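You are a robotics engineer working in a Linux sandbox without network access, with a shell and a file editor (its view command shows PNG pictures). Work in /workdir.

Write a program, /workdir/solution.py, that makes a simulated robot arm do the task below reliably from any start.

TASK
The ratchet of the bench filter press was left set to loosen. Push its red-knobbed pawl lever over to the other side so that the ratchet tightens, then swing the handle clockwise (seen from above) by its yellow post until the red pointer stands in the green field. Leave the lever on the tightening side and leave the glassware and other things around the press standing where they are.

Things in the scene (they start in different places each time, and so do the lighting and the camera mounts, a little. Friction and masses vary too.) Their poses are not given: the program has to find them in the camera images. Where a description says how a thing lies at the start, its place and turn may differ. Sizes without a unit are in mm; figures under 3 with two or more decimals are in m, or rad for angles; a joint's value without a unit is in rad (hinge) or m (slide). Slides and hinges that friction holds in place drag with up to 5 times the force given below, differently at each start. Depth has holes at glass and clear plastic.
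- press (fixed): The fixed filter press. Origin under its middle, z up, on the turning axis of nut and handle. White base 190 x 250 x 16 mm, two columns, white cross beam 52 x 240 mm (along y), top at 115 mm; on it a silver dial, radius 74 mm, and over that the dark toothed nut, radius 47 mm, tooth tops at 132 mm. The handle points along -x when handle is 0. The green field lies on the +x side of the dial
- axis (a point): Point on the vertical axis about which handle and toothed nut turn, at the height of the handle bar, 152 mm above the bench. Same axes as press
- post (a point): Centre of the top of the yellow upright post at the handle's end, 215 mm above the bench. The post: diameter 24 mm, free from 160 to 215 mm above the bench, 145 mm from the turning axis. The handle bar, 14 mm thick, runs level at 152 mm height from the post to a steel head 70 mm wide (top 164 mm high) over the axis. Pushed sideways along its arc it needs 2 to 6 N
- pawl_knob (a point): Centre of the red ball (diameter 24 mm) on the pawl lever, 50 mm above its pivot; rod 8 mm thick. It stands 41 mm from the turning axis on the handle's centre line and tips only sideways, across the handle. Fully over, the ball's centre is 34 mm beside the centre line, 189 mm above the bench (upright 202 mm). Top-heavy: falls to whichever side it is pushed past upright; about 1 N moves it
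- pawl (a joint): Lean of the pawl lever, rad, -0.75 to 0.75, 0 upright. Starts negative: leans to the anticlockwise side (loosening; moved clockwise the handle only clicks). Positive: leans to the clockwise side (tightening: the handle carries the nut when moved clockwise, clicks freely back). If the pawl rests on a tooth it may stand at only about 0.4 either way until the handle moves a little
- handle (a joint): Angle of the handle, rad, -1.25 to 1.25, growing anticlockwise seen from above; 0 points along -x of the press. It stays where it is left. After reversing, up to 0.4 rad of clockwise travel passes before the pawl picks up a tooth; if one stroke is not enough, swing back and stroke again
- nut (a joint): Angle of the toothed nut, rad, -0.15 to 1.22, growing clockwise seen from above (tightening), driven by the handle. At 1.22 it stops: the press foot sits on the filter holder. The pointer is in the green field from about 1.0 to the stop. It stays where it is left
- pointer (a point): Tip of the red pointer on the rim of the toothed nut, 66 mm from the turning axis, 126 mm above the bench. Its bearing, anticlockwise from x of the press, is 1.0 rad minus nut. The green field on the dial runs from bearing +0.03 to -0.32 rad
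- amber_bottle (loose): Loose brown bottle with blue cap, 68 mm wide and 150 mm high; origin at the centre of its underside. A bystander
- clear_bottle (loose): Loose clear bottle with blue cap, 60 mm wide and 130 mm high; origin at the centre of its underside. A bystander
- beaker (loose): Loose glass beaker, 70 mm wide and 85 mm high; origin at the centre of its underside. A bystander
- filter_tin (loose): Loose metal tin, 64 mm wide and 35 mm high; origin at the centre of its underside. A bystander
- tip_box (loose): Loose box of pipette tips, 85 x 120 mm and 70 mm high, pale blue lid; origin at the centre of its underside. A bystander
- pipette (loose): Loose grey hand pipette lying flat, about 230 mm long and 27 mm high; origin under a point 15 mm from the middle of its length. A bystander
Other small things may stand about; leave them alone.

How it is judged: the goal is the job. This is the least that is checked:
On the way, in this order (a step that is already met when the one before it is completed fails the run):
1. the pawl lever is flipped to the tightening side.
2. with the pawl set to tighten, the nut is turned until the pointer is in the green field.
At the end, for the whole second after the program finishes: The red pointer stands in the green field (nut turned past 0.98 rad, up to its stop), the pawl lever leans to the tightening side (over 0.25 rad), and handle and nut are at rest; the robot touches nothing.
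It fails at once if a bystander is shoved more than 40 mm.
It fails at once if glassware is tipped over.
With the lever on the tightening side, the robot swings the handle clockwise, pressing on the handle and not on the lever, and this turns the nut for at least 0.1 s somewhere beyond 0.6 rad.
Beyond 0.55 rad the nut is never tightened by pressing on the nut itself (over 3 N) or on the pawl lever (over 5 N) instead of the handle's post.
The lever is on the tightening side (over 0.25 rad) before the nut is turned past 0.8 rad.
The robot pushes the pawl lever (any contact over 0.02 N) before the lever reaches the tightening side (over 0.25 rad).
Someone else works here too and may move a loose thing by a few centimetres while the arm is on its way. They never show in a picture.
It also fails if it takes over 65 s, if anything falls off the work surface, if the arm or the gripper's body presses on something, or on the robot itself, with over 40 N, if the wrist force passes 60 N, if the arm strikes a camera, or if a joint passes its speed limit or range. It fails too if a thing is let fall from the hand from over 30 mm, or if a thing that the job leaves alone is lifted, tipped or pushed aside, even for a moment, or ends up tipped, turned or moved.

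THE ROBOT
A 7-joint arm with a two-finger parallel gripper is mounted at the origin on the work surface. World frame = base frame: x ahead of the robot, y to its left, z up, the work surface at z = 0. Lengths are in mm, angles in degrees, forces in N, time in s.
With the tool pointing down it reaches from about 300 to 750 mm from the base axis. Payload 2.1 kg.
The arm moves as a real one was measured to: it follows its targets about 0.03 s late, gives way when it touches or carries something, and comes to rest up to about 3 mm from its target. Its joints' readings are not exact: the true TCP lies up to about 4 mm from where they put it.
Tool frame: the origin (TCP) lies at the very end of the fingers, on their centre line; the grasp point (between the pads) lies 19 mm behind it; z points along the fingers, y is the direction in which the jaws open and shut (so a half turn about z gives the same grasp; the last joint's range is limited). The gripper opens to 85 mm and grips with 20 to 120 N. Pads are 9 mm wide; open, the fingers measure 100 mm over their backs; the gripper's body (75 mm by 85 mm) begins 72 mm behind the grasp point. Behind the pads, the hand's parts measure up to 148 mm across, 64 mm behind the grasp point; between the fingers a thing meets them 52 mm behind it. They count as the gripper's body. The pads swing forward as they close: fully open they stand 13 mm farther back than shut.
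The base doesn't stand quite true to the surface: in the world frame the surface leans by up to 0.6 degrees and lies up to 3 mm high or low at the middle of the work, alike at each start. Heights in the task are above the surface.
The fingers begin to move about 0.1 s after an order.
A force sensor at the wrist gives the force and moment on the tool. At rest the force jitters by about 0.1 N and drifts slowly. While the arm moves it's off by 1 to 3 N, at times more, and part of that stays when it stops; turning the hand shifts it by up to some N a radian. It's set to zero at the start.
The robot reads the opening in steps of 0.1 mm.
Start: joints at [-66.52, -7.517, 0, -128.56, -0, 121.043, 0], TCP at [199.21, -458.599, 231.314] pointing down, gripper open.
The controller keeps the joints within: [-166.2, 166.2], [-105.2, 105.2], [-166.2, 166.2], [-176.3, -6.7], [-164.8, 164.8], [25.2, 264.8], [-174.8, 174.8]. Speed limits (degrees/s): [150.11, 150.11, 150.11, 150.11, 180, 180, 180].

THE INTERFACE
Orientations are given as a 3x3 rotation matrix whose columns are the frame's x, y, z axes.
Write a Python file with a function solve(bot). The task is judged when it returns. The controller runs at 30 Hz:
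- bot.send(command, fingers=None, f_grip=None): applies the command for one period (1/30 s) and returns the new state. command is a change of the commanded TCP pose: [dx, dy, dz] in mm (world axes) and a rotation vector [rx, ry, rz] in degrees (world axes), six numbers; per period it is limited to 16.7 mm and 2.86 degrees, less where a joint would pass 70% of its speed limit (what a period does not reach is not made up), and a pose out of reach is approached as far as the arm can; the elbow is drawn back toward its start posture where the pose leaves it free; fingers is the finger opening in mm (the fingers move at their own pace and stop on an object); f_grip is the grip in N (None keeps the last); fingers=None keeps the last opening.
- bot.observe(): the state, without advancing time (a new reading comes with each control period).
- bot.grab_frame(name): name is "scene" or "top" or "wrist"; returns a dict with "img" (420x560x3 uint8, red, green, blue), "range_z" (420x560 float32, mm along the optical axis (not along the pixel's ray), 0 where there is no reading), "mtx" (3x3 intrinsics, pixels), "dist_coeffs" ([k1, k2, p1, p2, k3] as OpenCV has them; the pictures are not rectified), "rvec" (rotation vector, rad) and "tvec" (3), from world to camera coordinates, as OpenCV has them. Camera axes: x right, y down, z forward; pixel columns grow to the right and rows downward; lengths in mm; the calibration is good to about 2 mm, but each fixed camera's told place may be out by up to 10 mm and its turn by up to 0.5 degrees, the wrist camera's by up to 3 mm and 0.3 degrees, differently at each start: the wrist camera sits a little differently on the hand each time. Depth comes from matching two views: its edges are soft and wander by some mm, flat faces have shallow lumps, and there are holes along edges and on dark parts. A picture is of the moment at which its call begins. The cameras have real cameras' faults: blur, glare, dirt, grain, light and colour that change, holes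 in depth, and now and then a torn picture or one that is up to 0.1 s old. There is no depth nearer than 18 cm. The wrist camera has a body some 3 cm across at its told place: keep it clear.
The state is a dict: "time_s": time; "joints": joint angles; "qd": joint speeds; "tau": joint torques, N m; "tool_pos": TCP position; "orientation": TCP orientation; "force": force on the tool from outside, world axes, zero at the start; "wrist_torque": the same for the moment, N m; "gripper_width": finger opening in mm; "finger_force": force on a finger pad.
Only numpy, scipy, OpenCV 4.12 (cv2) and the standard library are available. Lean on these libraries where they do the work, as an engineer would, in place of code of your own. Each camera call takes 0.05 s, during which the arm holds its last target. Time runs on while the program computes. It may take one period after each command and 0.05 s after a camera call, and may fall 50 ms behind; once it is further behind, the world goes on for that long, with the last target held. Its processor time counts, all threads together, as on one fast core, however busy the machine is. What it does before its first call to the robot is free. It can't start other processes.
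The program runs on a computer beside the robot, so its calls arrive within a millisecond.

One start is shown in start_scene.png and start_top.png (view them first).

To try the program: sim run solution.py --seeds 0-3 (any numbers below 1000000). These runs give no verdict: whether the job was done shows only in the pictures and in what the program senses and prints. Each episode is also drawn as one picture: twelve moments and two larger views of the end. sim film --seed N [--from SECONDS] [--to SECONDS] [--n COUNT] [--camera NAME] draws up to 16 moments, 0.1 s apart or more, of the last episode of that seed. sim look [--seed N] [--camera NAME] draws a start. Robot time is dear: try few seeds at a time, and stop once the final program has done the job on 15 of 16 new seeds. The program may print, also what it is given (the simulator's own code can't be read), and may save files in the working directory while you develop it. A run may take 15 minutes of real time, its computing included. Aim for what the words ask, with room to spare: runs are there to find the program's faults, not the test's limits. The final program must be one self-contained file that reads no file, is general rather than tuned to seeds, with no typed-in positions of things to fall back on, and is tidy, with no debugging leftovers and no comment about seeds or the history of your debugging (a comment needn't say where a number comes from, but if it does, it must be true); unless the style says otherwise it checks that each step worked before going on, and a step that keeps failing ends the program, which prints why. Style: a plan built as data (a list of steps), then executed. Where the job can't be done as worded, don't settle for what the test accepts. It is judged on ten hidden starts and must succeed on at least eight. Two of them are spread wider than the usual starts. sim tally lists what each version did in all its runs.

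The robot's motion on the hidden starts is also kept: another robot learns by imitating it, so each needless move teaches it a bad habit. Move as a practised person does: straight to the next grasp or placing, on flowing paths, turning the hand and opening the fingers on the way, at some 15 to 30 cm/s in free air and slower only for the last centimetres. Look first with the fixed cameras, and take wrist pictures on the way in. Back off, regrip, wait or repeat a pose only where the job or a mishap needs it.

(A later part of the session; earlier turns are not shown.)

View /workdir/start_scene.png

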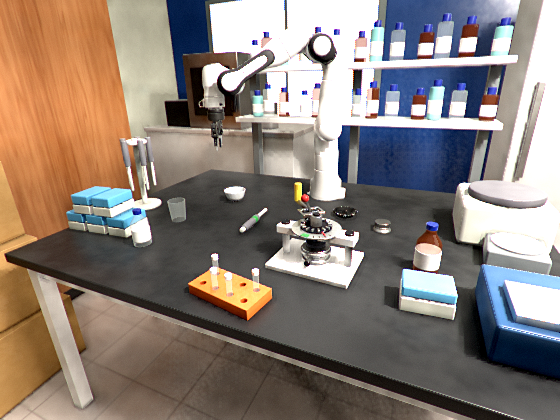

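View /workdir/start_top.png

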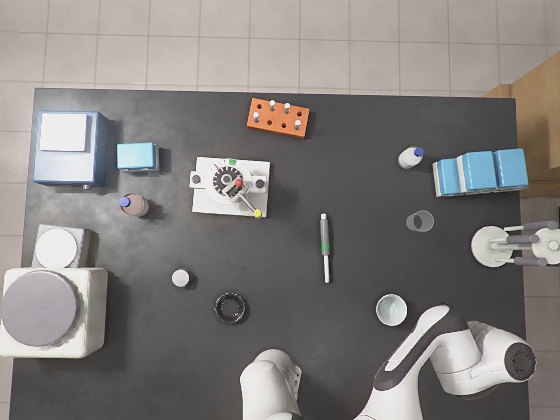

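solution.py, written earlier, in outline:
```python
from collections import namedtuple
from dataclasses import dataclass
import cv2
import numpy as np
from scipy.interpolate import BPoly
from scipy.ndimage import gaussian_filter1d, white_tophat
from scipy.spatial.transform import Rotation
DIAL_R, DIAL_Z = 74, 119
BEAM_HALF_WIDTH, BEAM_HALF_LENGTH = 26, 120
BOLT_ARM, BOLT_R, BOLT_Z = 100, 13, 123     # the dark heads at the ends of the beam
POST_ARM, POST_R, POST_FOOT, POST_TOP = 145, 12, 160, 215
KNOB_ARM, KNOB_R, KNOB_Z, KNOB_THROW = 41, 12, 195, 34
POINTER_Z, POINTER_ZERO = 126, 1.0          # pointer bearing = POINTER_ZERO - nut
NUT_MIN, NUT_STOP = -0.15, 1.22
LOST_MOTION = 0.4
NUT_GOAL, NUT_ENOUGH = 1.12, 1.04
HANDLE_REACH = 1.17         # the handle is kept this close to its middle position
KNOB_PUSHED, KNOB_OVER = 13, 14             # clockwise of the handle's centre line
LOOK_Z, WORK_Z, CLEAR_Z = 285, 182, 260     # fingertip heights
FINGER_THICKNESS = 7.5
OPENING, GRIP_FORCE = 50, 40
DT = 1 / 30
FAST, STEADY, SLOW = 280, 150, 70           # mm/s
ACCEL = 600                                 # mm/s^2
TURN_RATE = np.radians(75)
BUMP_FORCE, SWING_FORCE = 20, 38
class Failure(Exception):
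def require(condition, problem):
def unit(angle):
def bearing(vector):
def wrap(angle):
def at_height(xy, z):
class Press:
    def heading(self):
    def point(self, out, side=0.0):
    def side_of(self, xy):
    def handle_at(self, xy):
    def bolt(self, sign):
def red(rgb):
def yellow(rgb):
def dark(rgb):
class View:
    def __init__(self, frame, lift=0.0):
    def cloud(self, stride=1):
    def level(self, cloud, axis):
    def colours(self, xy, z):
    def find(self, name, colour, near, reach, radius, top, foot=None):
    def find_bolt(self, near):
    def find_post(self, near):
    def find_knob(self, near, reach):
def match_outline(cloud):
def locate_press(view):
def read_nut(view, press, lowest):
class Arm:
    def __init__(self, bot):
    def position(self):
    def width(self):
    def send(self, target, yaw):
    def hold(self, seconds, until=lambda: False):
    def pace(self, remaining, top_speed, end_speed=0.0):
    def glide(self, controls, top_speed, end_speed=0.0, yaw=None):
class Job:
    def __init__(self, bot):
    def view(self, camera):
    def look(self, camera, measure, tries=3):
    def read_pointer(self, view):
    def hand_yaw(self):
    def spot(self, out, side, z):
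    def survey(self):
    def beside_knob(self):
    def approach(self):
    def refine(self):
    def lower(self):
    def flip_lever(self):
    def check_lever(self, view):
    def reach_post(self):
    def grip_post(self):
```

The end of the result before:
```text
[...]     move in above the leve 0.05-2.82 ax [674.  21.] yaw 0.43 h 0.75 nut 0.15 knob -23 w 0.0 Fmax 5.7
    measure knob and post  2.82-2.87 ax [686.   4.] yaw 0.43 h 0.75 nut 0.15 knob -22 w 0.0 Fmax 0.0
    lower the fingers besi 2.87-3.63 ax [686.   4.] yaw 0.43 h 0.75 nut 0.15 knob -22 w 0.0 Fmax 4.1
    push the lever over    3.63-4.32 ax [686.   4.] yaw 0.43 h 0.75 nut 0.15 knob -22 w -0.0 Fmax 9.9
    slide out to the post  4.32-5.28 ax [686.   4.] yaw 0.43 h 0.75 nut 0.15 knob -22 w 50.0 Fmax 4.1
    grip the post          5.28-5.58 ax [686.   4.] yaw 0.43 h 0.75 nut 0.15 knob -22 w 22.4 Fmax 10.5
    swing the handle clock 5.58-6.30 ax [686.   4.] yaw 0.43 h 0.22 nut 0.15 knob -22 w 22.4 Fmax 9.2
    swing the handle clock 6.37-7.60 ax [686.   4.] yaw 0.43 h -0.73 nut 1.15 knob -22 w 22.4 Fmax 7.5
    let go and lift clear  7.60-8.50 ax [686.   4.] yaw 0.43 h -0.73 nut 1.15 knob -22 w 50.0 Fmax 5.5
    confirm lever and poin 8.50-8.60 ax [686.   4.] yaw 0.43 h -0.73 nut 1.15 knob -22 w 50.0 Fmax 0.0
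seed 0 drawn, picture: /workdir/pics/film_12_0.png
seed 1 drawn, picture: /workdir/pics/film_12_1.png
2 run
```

View /workdir/pics/film_12_1.png

```bash
cd /workdir; cat > a.py <<'E'
from solution import *
import pickle,sys
np.set_printoptions(precision=1,suppress=True,linewidth=200)
rows=[]
for n in sys.argv[1:]:
    d=pickle.load(open(f'data/{n}.pkl','rb'))
    m=[m for m in d['marks'] if m[0][:4]=='meas'][-1]; P=Press(m[3],m[4],m[5]); h0=P.handle
    tgt=d['log'][0][1]['tool_pos'].copy()
    for i,(c,s) in enumerate(d['log']):
        tgt+=c[:3]
        if s['time_s']<m[2]+.4: continue
        p=s['tool_pos']; r=np.linalg.norm(p[:2]-P.axis)
        P.handle=P.handle_at(p) if r>142 else h0
        u=unit(P.heading);v=unit(P.heading-np.pi/2);f=s['force']
        if i%2==0 or r<45: print('%.2f out %.1f side %.1f z %.1f h %.2f v %3.0f err %5.1f %5.1f F %5.1f %5.1f %5.1f w %.1f ff %.0f'%(s['time_s'],(p[:2]-P.axis)@u,P.side_of(p),p[2],P.handle,np.linalg.norm(c[:3])*30,(p-tgt)[:2]@u,(p-tgt)[:2]@v,f[:2]@u,f[:2]@v,f[2],s['gripper_width'],s['finger_force']))
    W=[f['img'] for t,k,f in d['frames'] if k=='wrist'][:3]
    T=[cv2.resize(View(f,d['lift']).colours(d['top'][0]+np.dstack(np.meshgrid(np.arange(-140,140),-np.arange(-140,140)))*1.,126).astype(np.uint8),(280,280)) for t,k,f in d['frames'] if k=='top'][:6]
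    rows+=[np.hstack(W),np.hstack(T+[T[0]*0]*(6-len(T)))]
cv2.imwrite('t.png',np.vstack(rows)[...,::-1])
E
python3 a.py r594_-22 r674_21
```

View /workdir/t.png

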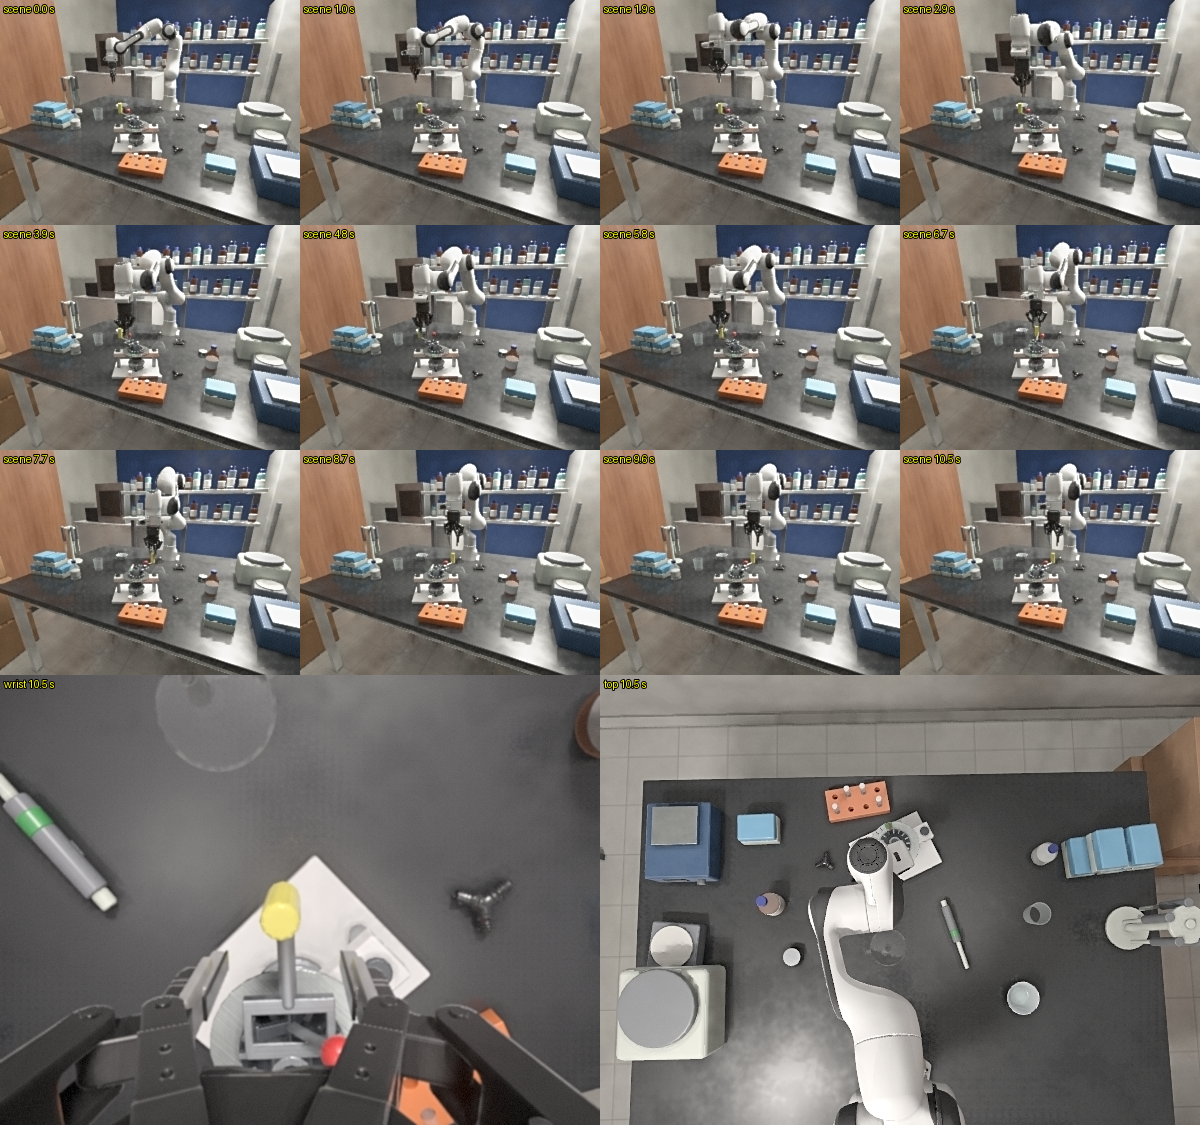

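```text
2.80 out 44.3 side -50.2 z 229.5 h 0.96 v 150 err   0.7  -0.3 F   2.3  -1.1  -1.7 w 0.0 ff 0
2.87 out 43.6 side -51.3 z 220.7 h 0.96 v 150 err   0.9  -1.0 F   3.5  -1.3   0.4 w 0.0 ff 0
2.93 out 42.9 side -51.1 z 212.3 h 0.96 v 150 err   0.9  -0.7 F   2.8  -0.2   0.7 w 0.0 ff 0
3.00 out 42.2 side -50.3 z 203.1 h 0.96 v 150 err   0.8  -0.0 F   4.6  -1.4   1.2 w 0.0 ff 0
3.07 out 41.7 side -49.5 z 192.8 h 0.96 v 138 err   0.6  -0.3 F   2.9   0.3   0.6 w 0.0 ff 0
3.13 out 41.4 side -48.1 z 182.9 h 0.96 v  97 err   0.3  -2.6 F   3.3  -0.9  -1.3 w 0.0 ff 0
3.20 out 41.1 side -44.9 z 176.9 h 0.96 v  70 err   0.1  -4.1 F   4.0  -1.4  -2.2 w 0.0 ff 0
3.27 out 40.3 side -40.5 z 177.3 h 0.96 v  70 err  -0.7  -4.3 F   3.2  -1.0  -0.9 w -0.0 ff 0
3.33 out 39.4 side -35.8 z 181.3 h 0.96 v  70 err  -1.6  -4.3 F   2.8  -1.4  -0.1 w -0.0 ff 0
3.40 out 39.6 side -30.4 z 184.1 h 0.96 v  70 err  -1.4  -3.6 F   3.3  -0.7   1.7 w -0.0 ff 0
3.47 out 39.6 side -25.9 z 185.1 h 0.96 v  70 err  -1.5  -3.7 F   2.9  -1.4   4.9 w -0.0 ff 2
3.53 out 39.7 side -22.5 z 185.8 h 0.96 v  70 err  -1.4  -5.0 F   1.8  -2.3   6.0 w -0.0 ff 3
3.57 out 39.6 side -20.8 z 186.0 h 0.96 v  70 err  -1.4  -5.6 F   3.0  -2.5   3.1 w -0.0 ff 0
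3.60 out 40.1 side -18.2 z 185.4 h 0.96 v  70 err  -0.9  -5.3 F   3.3  -0.9   1.3 w -0.0 ff 1
3.63 out 40.7 side -15.0 z 184.1 h 0.96 v  70 err  -0.4  -4.5 F   4.1  -0.6  -0.9 w -0.0 ff 0
3.67 out 41.2 side -11.8 z 182.6 h 0.96 v  60 err   0.1  -3.3 F   3.6  -0.4  -0.7 w 0.0 ff 0
3.70 out 41.3 side -9.1 z 181.2 h 0.96 v  40 err   0.2  -1.9 F   3.5  -0.1  -0.5 w 0.0 ff 0
3.73 out 41.0 side -7.1 z 180.5 h 0.96 v  20 err  -0.0  -0.6 F   3.1   0.5  -0.9 w 0.0 ff 0
3.82 out 40.4 side -5.9 z 181.0 h 0.96 v  20 err  -1.3   0.6 F   2.1   0.4  -0.2 w 0.0 ff 0
3.85 out 40.8 side -6.6 z 181.6 h 0.96 v  40 err  -2.3  -0.1 F   2.2  -0.0   0.2 w 0.0 ff 0
3.88 out 41.8 side -7.8 z 182.0 h 0.96 v  60 err  -3.3  -1.3 F   1.8  -0.6   0.3 w 0.0 ff 0
3.92 out 43.6 side -8.9 z 182.1 h 0.96 v  80 err  -4.1  -2.3 F   1.7  -0.7  -0.4 w 0.0 ff 0
3.98 out 50.1 side -9.7 z 181.6 h 0.96 v 120 err  -5.0  -3.1 F   2.6  -0.5   0.7 w 0.0 ff 0
4.05 out 59.1 side -9.3 z 181.2 h 0.96 v 145 err  -4.9  -3.2 F   2.3  -1.1  -0.1 w 0.0 ff 0
4.12 out 69.0 side -8.3 z 181.6 h 0.96 v 150 err  -5.0  -3.5 F   2.8  -1.9   0.0 w 3.5 ff 0
4.18 out 79.5 side -6.4 z 182.2 h 0.96 v 150 err  -4.3  -3.3 F   3.5  -2.1   0.1 w 13.5 ff 0
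4.25 out 89.7 side -3.9 z 182.7 h 0.96 v 150 err  -3.9  -2.6 F   3.5  -1.0   0.9 w 23.4 ff 0
4.32 out 99.5 side -1.9 z 182.7 h 0.96 v 148 err  -4.0  -1.7 F   2.8   0.0   0.2 w 33.4 ff 0
4.38 out 108.7 side -1.1 z 182.4 h 0.96 v  69 err  -1.4  -1.1 F   4.7   1.3  -0.2 w 43.4 ff 0
4.45 out 115.9 side -1.4 z 182.3 h 0.96 v 145 err  -3.1  -1.4 F   2.1   0.1  -0.5 w 49.8 ff 0
4.52 out 123.9 side -1.7 z 182.0 h 0.96 v 149 err  -5.1  -1.7 F   1.9  -0.3  -0.7 w 50.0 ff 0
4.58 out 133.5 side -2.1 z 181.7 h 0.96 v 109 err  -3.5  -2.1 F   2.9  -0.8  -0.6 w 50.0 ff 0
4.65 out 141.9 side -2.4 z 182.0 h 0.96 v  69 err  -0.3  -2.3 F   3.6  -0.9  -0.4 w 50.0 ff 0
4.72 out 146.6 side 0.0 z 182.6 h 0.98 v  29 err   1.8  -2.1 F   4.7  -0.5   0.2 w 50.0 ff 0
4.78 out 147.5 side 0.0 z 182.8 h 0.97 v   0 err   2.5  -1.5 F   4.1  -0.3  -0.1 w 50.0 ff 0
4.85 out 146.5 side -0.0 z 182.6 h 0.97 v   0 err   1.5  -0.9 F   3.1  -0.8  -0.3 w 50.0 ff 0
4.92 out 145.9 side 0.0 z 182.3 h 0.97 v   0 err   0.9  -0.4 F   2.5  -0.1  -0.0 w 41.5 ff 0
4.98 out 146.1 side -0.0 z 182.2 h 0.97 v   0 err   1.1  -0.5 F   2.7  -0.3  -0.2 w 31.6 ff 0
5.05 out 146.1 side -0.0 z 182.4 h 0.97 v   0 err   1.1  -0.4 F   7.8   2.3   8.7 w 22.5 ff 44
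5.12 out 146.2 side -0.0 z 182.5 h 0.97 v  40 err   1.0  -2.3 F   4.8   0.2   1.1 w 22.5 ff 43
5.18 out 146.2 side -0.0 z 182.4 h 0.96 v  80 err   1.0  -6.1 F   5.5  -1.7   2.5 w 22.5 ff 43
5.25 out 146.2 side -0.0 z 182.5 h 0.93 v 120 err   1.0  -8.4 F   7.0  -1.9   4.2 w 22.5 ff 43
5.32 out 146.4 side -0.0 z 182.4 h 0.86 v 151 err   1.1  -8.3 F   4.6  -1.1  -0.3 w 22.5 ff 43
5.38 out 146.6 side 0.0 z 182.5 h 0.78 v 151 err   1.1  -6.5 F   4.8  -0.6  -0.3 w 22.5 ff 42
5.45 out 146.7 side -0.0 z 182.5 h 0.70 v 151 err   1.1  -5.8 F   5.0  -1.5   1.0 w 22.5 ff 43
5.52 out 146.8 side 0.0 z 182.5 h 0.64 v 151 err   1.1  -6.1 F   6.4  -2.5   2.7 w 22.5 ff 43
5.58 out 146.9 side -0.0 z 182.5 h 0.57 v 151 err   1.1  -7.0 F   6.6  -1.6   3.4 w 22.5 ff 43
5.65 out 147.0 side -0.0 z 182.5 h 0.50 v 151 err   1.0  -7.1 F   6.7  -4.6   2.9 w 22.5 ff 43
5.72 out 147.1 side 0.0 z 182.4 h 0.44 v 151 err   1.0  -7.8 F   5.5  -5.2   3.7 w 22.5 ff 43
5.83 out 147.2 side 0.0 z 182.4 h 0.37 v 151 err   1.1  -8.1 F   4.8  -5.1   2.7 w 22.5 ff 43
5.90 out 147.5 side 0.0 z 182.4 h 0.33 v 151 err   1.5 -11.1 F   2.8  -6.0   1.3 w 22.5 ff 42
5.97 out 147.5 side 0.0 z 182.4 h 0.25 v 151 err   1.4  -9.5 F  -0.2  -4.3   1.1 w 22.5 ff 42
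6.03 out 147.6 side 0.0 z 182.4 h 0.16 v 151 err   1.4  -7.7 F   0.9  -5.1   0.6 w 22.5 ff 42
6.10 out 147.6 side 0.0 z 182.3 h 0.10 v 151 err   1.4  -8.2 F   2.8  -4.3   1.9 w 22.5 ff 43
6.17 out 147.6 side -0.0 z 182.3 h 0.04 v 151 err   1.4  -9.2 F   4.5  -6.0   2.6 w 22.5 ff 43
6.23 out 147.7 side -0.0 z 182.3 h -0.03 v 152 err   1.5  -9.0 F   4.0  -6.5   2.1 w 22.5 ff 43
6.30 out 147.8 side 0.0 z 182.2 h -0.11 v 152 err   1.5  -8.5 F   3.3  -7.6   2.2 w 22.5 ff 43
6.37 out 147.7 side 0.0 z 182.2 h -0.17 v 152 err   1.5  -8.7 F   3.3  -6.5   1.6 w 22.5 ff 43
6.43 out 147.7 side -0.0 z 182.1 h -0.24 v 123 err   1.5  -7.8 F   3.8  -6.3   1.8 w 22.5 ff 43
6.50 out 147.7 side -0.0 z 182.1 h -0.30 v  81 err   1.4  -5.9 F   4.4  -7.0   2.8 w 22.5 ff 43
6.57 out 147.7 side -0.0 z 182.0 h -0.33 v  38 err   1.3  -4.4 F   3.8  -7.9   3.1 w 22.5 ff 43
6.68 out 147.7 side 0.0 z 182.1 h -0.34 v   0 err   1.3  -3.1 F   3.5  -5.0   0.7 w 22.5 ff 43
6.75 out 147.7 side 0.0 z 181.7 h -0.34 v   0 err   1.3  -3.1 F   1.0  -1.3  -0.6 w 26.1 ff 0
6.82 out 146.4 side 0.0 z 182.1 h -0.35 v   0 err  -0.1  -1.0 F   0.0  -0.3  -0.0 w 35.9 ff 0
6.88 out 146.1 side 0.0 z 182.5 h -0.36 v  40 err  -0.3  -0.3 F   0.7  -0.6  -0.0 w 45.9 ff 0
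6.95 out 145.9 side -0.0 z 184.0 h -0.36 v  80 err  -0.6   0.3 F   0.9  -0.7  -0.8 w 49.9 ff 0
7.02 out 145.4 side 0.0 z 188.7 h -0.36 v 120 err  -1.1   0.7 F   0.6  -0.6  -1.3 w 50.0 ff 0
7.08 out 144.6 side -0.0 z 197.8 h -0.36 v 160 err  -1.9   0.8 F   0.2  -0.1  -1.1 w 50.0 ff 0
7.15 out 144.1 side 0.0 z 210.6 h -0.36 v 200 err  -2.4   0.4 F   0.7   0.8   0.5 w 50.0 ff 0
7.22 out 144.3 side 0.0 z 225.7 h -0.36 v 193 err  -2.2   0.2 F   1.5  -0.3  -0.4 w 50.0 ff 0
7.28 out 144.8 side 0.0 z 240.4 h -0.36 v 153 err  -1.7  -0.0 F   0.4  -0.4   0.6 w 50.0 ff 0
7.35 out 145.2 side -0.0 z 251.5 h -0.35 v 113 err  -1.3  -0.4 F   0.1   0.1   2.5 w 50.0 ff 0
7.42 out 145.3 side -0.0 z 257.6 h -0.35 v  73 err  -1.1  -0.6 F   1.4  -0.9   1.3 w 50.0 ff 0
7.48 out 145.3 side -0.0 z 260.0 h -0.35 v  33 err  -1.2  -0.5 F   0.7  -0.2   0.4 w 50.0 ff 0
3.27 out 43.1 side -50.5 z 228.1 h 0.75 v 150 err   1.3  -0.6 F  -2.5   1.1  -1.6 w 0.0 ff 0
3.33 out 43.2 side -52.4 z 220.3 h 0.75 v 150 err   1.7  -0.7 F  -1.7   1.8  -0.7 w 0.0 ff 0
3.40 out 42.9 side -53.1 z 212.6 h 0.75 v 150 err   1.6  -0.2 F  -1.6   1.0   1.1 w 0.0 ff 0
3.47 out 42.4 side -53.6 z 203.5 h 0.75 v 150 err   1.3  -0.1 F  -2.2   1.7   1.1 w 0.0 ff 0
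3.53 out 42.1 side -53.8 z 192.6 h 0.75 v 138 err   1.0  -0.9 F  -1.2   3.7   0.0 w 0.0 ff 0
3.60 out 41.9 side -53.0 z 182.1 h 0.75 v  96 err   0.8  -3.6 F  -1.8   0.8  -2.6 w 0.0 ff 0
3.67 out 41.6 side -50.1 z 175.9 h 0.75 v  70 err   0.6  -5.4 F  -2.1   1.3  -3.3 w 0.0 ff 0
3.73 out 41.3 side -45.6 z 176.7 h 0.75 v  70 err   0.3  -5.5 F  -2.5   1.0  -2.0 w 0.0 ff 0
3.80 out 41.2 side -39.9 z 181.7 h 0.75 v  70 err   0.2  -4.5 F  -2.3   0.5   0.6 w 0.0 ff 0
3.87 out 41.4 side -34.1 z 185.6 h 0.75 v  70 err   0.4  -3.4 F  -2.2   1.5   0.9 w -0.0 ff 0
3.93 out 41.4 side -29.3 z 185.8 h 0.75 v  70 err   0.4  -3.3 F  -1.9   2.4   0.3 w -0.0 ff 0
4.00 out 41.4 side -28.0 z 186.0 h 0.75 v  70 err   0.4  -6.6 F  -2.5  -0.6   3.6 w -0.0 ff 2
4.07 out 41.4 side -24.8 z 186.6 h 0.75 v  70 err   0.4  -8.1 F  -3.2  -2.0   6.3 w -0.0 ff 2
4.13 out 41.4 side -19.1 z 187.0 h 0.75 v  70 err   0.4  -7.1 F  -2.5  -0.5   6.3 w -0.0 ff 2
4.17 out 41.4 side -15.8 z 187.0 h 0.75 v  70 err   0.4  -6.1 F  -2.1   0.7   6.2 w -0.0 ff 2
4.20 out 41.4 side -12.5 z 186.7 h 0.75 v  53 err   0.4  -4.5 F  -1.6   1.3   6.1 w -0.0 ff 2
4.23 out 41.4 side -9.6 z 186.3 h 0.75 v  33 err   0.4  -2.8 F  -1.8   1.4   1.5 w -0.0 ff 0
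4.27 out 41.4 side -7.2 z 185.2 h 0.75 v  10 err   0.4  -0.7 F  -2.2   1.8   0.8 w -0.0 ff 0
4.35 out 41.6 side -5.7 z 181.9 h 0.75 v  20 err  -0.1   0.8 F  -2.8   2.0  -0.1 w 0.0 ff 0
4.38 out 42.2 side -6.3 z 181.1 h 0.75 v  40 err  -0.8   0.2 F  -3.3   1.7  -0.1 w 0.0 ff 0
4.42 out 43.5 side -7.0 z 180.9 h 0.75 v  60 err  -1.6  -0.5 F  -2.9   1.2   0.0 w 0.0 ff 0
4.45 out 45.3 side -7.7 z 181.0 h 0.75 v  80 err  -2.4  -1.2 F  -2.8   2.0   0.3 w 0.0 ff 0
4.52 out 51.2 side -8.8 z 181.5 h 0.75 v 120 err  -3.9  -2.3 F  -4.0   0.6   0.6 w 0.0 ff 0
4.58 out 59.8 side -8.7 z 181.9 h 0.75 v 145 err  -4.2  -2.7 F  -2.8   0.5   1.0 w 0.0 ff 0
4.65 out 70.6 side -8.0 z 182.0 h 0.75 v 150 err  -3.4  -3.2 F  -2.2  -0.4   0.5 w 3.5 ff 0
4.72 out 81.8 side -6.6 z 182.1 h 0.75 v 150 err  -2.0  -3.5 F  -1.6   0.4   0.1 w 13.5 ff 0
4.78 out 92.2 side -4.5 z 182.2 h 0.75 v 150 err  -1.4  -3.1 F  -1.4   1.2  -0.3 w 23.4 ff 0
4.85 out 101.6 side -2.5 z 182.3 h 0.75 v 148 err  -1.9  -2.2 F  -2.8   1.3   0.3 w 33.4 ff 0
4.92 out 110.1 side -1.3 z 182.4 h 0.75 v  69 err   0.1  -1.3 F  -1.6   2.3  -0.4 w 43.4 ff 0
4.98 out 117.3 side -1.3 z 182.4 h 0.75 v 145 err  -1.8  -1.3 F  -1.4   2.0   1.2 w 49.8 ff 0
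5.05 out 125.2 side -1.7 z 182.1 h 0.75 v 149 err  -3.8  -1.6 F  -2.6   2.5  -0.1 w 50.0 ff 0
5.12 out 134.9 side -1.9 z 181.7 h 0.75 v 109 err  -2.1  -1.9 F  -1.9   1.4  -0.1 w 50.0 ff 0
5.18 out 143.7 side -0.0 z 181.7 h 0.76 v  69 err   1.5  -2.1 F  -1.0   1.3   0.7 w 50.0 ff 0
5.25 out 148.6 side -0.0 z 181.9 h 0.76 v  29 err   3.8  -2.0 F  -0.7   1.7  -0.9 w 50.0 ff 0
5.32 out 148.8 side -0.0 z 182.2 h 0.76 v   0 err   3.8  -1.7 F  -1.1   1.7   0.5 w 50.0 ff 0
5.38 out 146.5 side -0.0 z 182.1 h 0.75 v   0 err   1.5  -1.3 F  -1.8   1.8  -0.4 w 50.0 ff 0
5.45 out 144.7 side 0.0 z 182.1 h 0.75 v   0 err  -0.3  -1.0 F  -2.7   1.6  -0.2 w 41.5 ff 0
5.52 out 144.9 side -0.0 z 182.1 h 0.75 v   0 err  -0.1  -1.0 F  -3.6   5.9   7.9 w 31.6 ff 4
5.58 out 145.1 side -0.0 z 182.5 h 0.74 v   0 err   0.0   0.5 F  -3.8   2.6  -0.5 w 22.4 ff 44
5.65 out 145.1 side 0.0 z 182.5 h 0.74 v  40 err   0.1  -1.4 F  -3.1   0.3   0.3 w 22.4 ff 44
5.72 out 145.1 side -0.0 z 182.5 h 0.74 v  80 err   0.1  -5.6 F  -3.1   0.4   2.4 w 22.4 ff 44
5.78 out 145.1 side -0.0 z 182.6 h 0.70 v 120 err   0.3  -7.5 F  -3.5   0.8   0.8 w 22.4 ff 44
5.85 out 145.2 side -0.0 z 182.6 h 0.64 v 150 err   0.5  -8.1 F  -2.1   1.4   0.2 w 22.4 ff 44
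5.92 out 145.4 side -0.0 z 182.6 h 0.56 v 150 err   0.6  -7.3 F  -1.5   2.5  -1.3 w 22.4 ff 44
5.98 out 145.5 side -0.0 z 182.6 h 0.49 v 150 err   0.7  -6.4 F   1.0   1.8  -0.6 w 22.4 ff 44
6.05 out 145.6 side -0.0 z 182.6 h 0.42 v 150 err   0.8  -6.3 F  -0.5  -0.5   1.3 w 22.4 ff 44
6.12 out 145.7 side -0.0 z 182.6 h 0.35 v 150 err   0.9  -6.7 F  -1.6   1.0   0.4 w 22.4 ff 44
6.18 out 145.8 side -0.0 z 182.6 h 0.29 v 150 err   0.9  -7.0 F  -0.4   0.7   1.1 w 22.4 ff 44
6.25 out 145.8 side -0.0 z 182.6 h 0.22 v 150 err   1.1  -7.7 F  -0.7  -0.8   1.5 w 22.4 ff 44
6.37 out 145.9 side -0.0 z 182.7 h 0.17 v   0 err   0.9  -0.5 F  -0.5   3.6   3.7 w 22.4 ff 45
6.43 out 145.9 side -0.0 z 182.7 h 0.17 v  40 err   0.9  -2.4 F  -1.6   1.1   2.2 w 22.4 ff 44
6.50 out 145.7 side -0.0 z 182.6 h 0.17 v  80 err   0.9  -6.5 F   1.1  -2.0   2.9 w 22.4 ff 44
6.57 out 145.6 side -0.0 z 182.6 h 0.14 v 120 err   0.9 -10.2 F   1.3  -1.7   2.7 w 22.4 ff 44
6.63 out 145.6 side -0.0 z 182.6 h 0.08 v 150 err   1.1 -11.3 F   1.2  -3.0   1.3 w 22.4 ff 44
6.70 out 145.7 side 0.0 z 182.6 h 0.00 v 150 err   1.1  -9.5 F   4.3  -4.9   0.7 w 22.4 ff 44
6.77 out 145.7 side -0.0 z 182.6 h -0.07 v 150 err   1.0  -8.5 F   1.4  -4.1   0.5 w 22.4 ff 44
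6.83 out 145.8 side -0.0 z 182.6 h -0.14 v 150 err   1.0  -8.9 F   1.1  -3.2  -1.9 w 22.4 ff 44
6.90 out 145.7 side 0.0 z 182.6 h -0.20 v 150 err   1.0  -9.6 F   2.5  -3.9   1.3 w 22.4 ff 44
6.97 out 145.7 side -0.0 z 182.6 h -0.27 v 150 err   1.1  -9.7 F   3.2  -2.8   2.2 w 22.4 ff 44
7.08 out 145.7 side 0.0 z 182.5 h -0.37 v 150 err   0.9  -6.3 F   1.7  -5.7   2.2 w 22.4 ff 44
7.15 out 145.7 side 0.0 z 182.6 h -0.39 v 150 err   1.2 -12.5 F   4.3  -1.8   3.6 w 22.4 ff 44
7.22 out 145.8 side -0.0 z 182.5 h -0.46 v 150 err   1.2 -11.9 F  -0.0  -3.4  -1.3 w 22.4 ff 44
7.28 out 145.7 side 0.0 z 182.5 h -0.55 v 150 err   1.0  -9.0 F  -2.1  -7.0  -1.7 w 22.4 ff 44
7.35 out 145.5 side 0.0 z 182.5 h -0.62 v 130 err   0.7  -8.3 F   2.4  -6.3   2.9 w 22.4 ff 44
7.42 out 145.5 side 0.0 z 182.5 h -0.67 v  94 err   0.7  -7.7 F   0.5  -5.6   1.5 w 22.4 ff 44
7.48 out 145.5 side -0.0 z 182.5 h -0.71 v  58 err   0.6  -7.0 F   1.0  -5.5   2.3 w 22.4 ff 44
7.55 out 145.5 side 0.0 z 182.4 h -0.73 v  25 err   0.6  -6.2 F   1.8  -6.2   2.3 w 22.4 ff 44
7.67 out 145.5 side 0.0 z 182.5 h -0.74 v   0 err   0.5  -5.4 F   2.0  -4.9   1.5 w 22.4 ff 44
7.73 out 145.6 side 0.0 z 182.1 h -0.74 v   0 err   0.6  -5.4 F   0.1  -0.1   0.1 w 26.0 ff 0
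7.80 out 145.1 side 0.0 z 181.8 h -0.76 v   0 err   0.0  -2.7 F   0.1   0.7   1.0 w 35.9 ff 0
7.87 out 145.1 side 0.0 z 182.2 h -0.77 v  40 err   0.0  -0.5 F   0.7   1.4  -0.2 w 45.9 ff 0
7.93 out 144.3 side 0.0 z 184.1 h -0.77 v  80 err  -0.8   0.2 F  -0.2   1.3  -0.6 w 49.9 ff 0
8.00 out 143.3 side 0.0 z 188.9 h -0.77 v 120 err  -1.8  -0.6 F   0.4   1.5  -0.9 w 50.0 ff 0
8.07 out 142.6 side 0.0 z 197.9 h -0.76 v 160 err  -2.4  -1.4 F   1.2   2.2  -1.8 w 50.0 ff 0
8.13 out 142.6 side 0.0 z 210.7 h -0.76 v 200 err  -2.4  -1.2 F  -0.8   1.4  -1.1 w 50.0 ff 0
8.20 out 143.2 side -0.0 z 225.8 h -0.77 v 193 err  -1.9  -0.7 F   0.1   3.1  -1.2 w 50.0 ff 0
8.27 out 143.8 side 0.0 z 240.6 h -0.77 v 153 err  -1.2  -0.7 F   0.4   1.3   1.1 w 50.0 ff 0
8.33 out 144.3 side 0.0 z 251.7 h -0.77 v 113 err  -0.7  -0.9 F   0.6   0.8   1.8 w 50.0 ff 0
8.40 out 144.4 side -0.0 z 257.9 h -0.76 v  73 err  -0.7  -1.3 F  -0.7   1.2   1.7 w 50.0 ff 0
8.47 out 144.2 side 0.0 z 260.2 h -0.76 v  33 err  -0.9  -1.4 F  -0.5   1.1   0.2 w 50.0 ff 0
```

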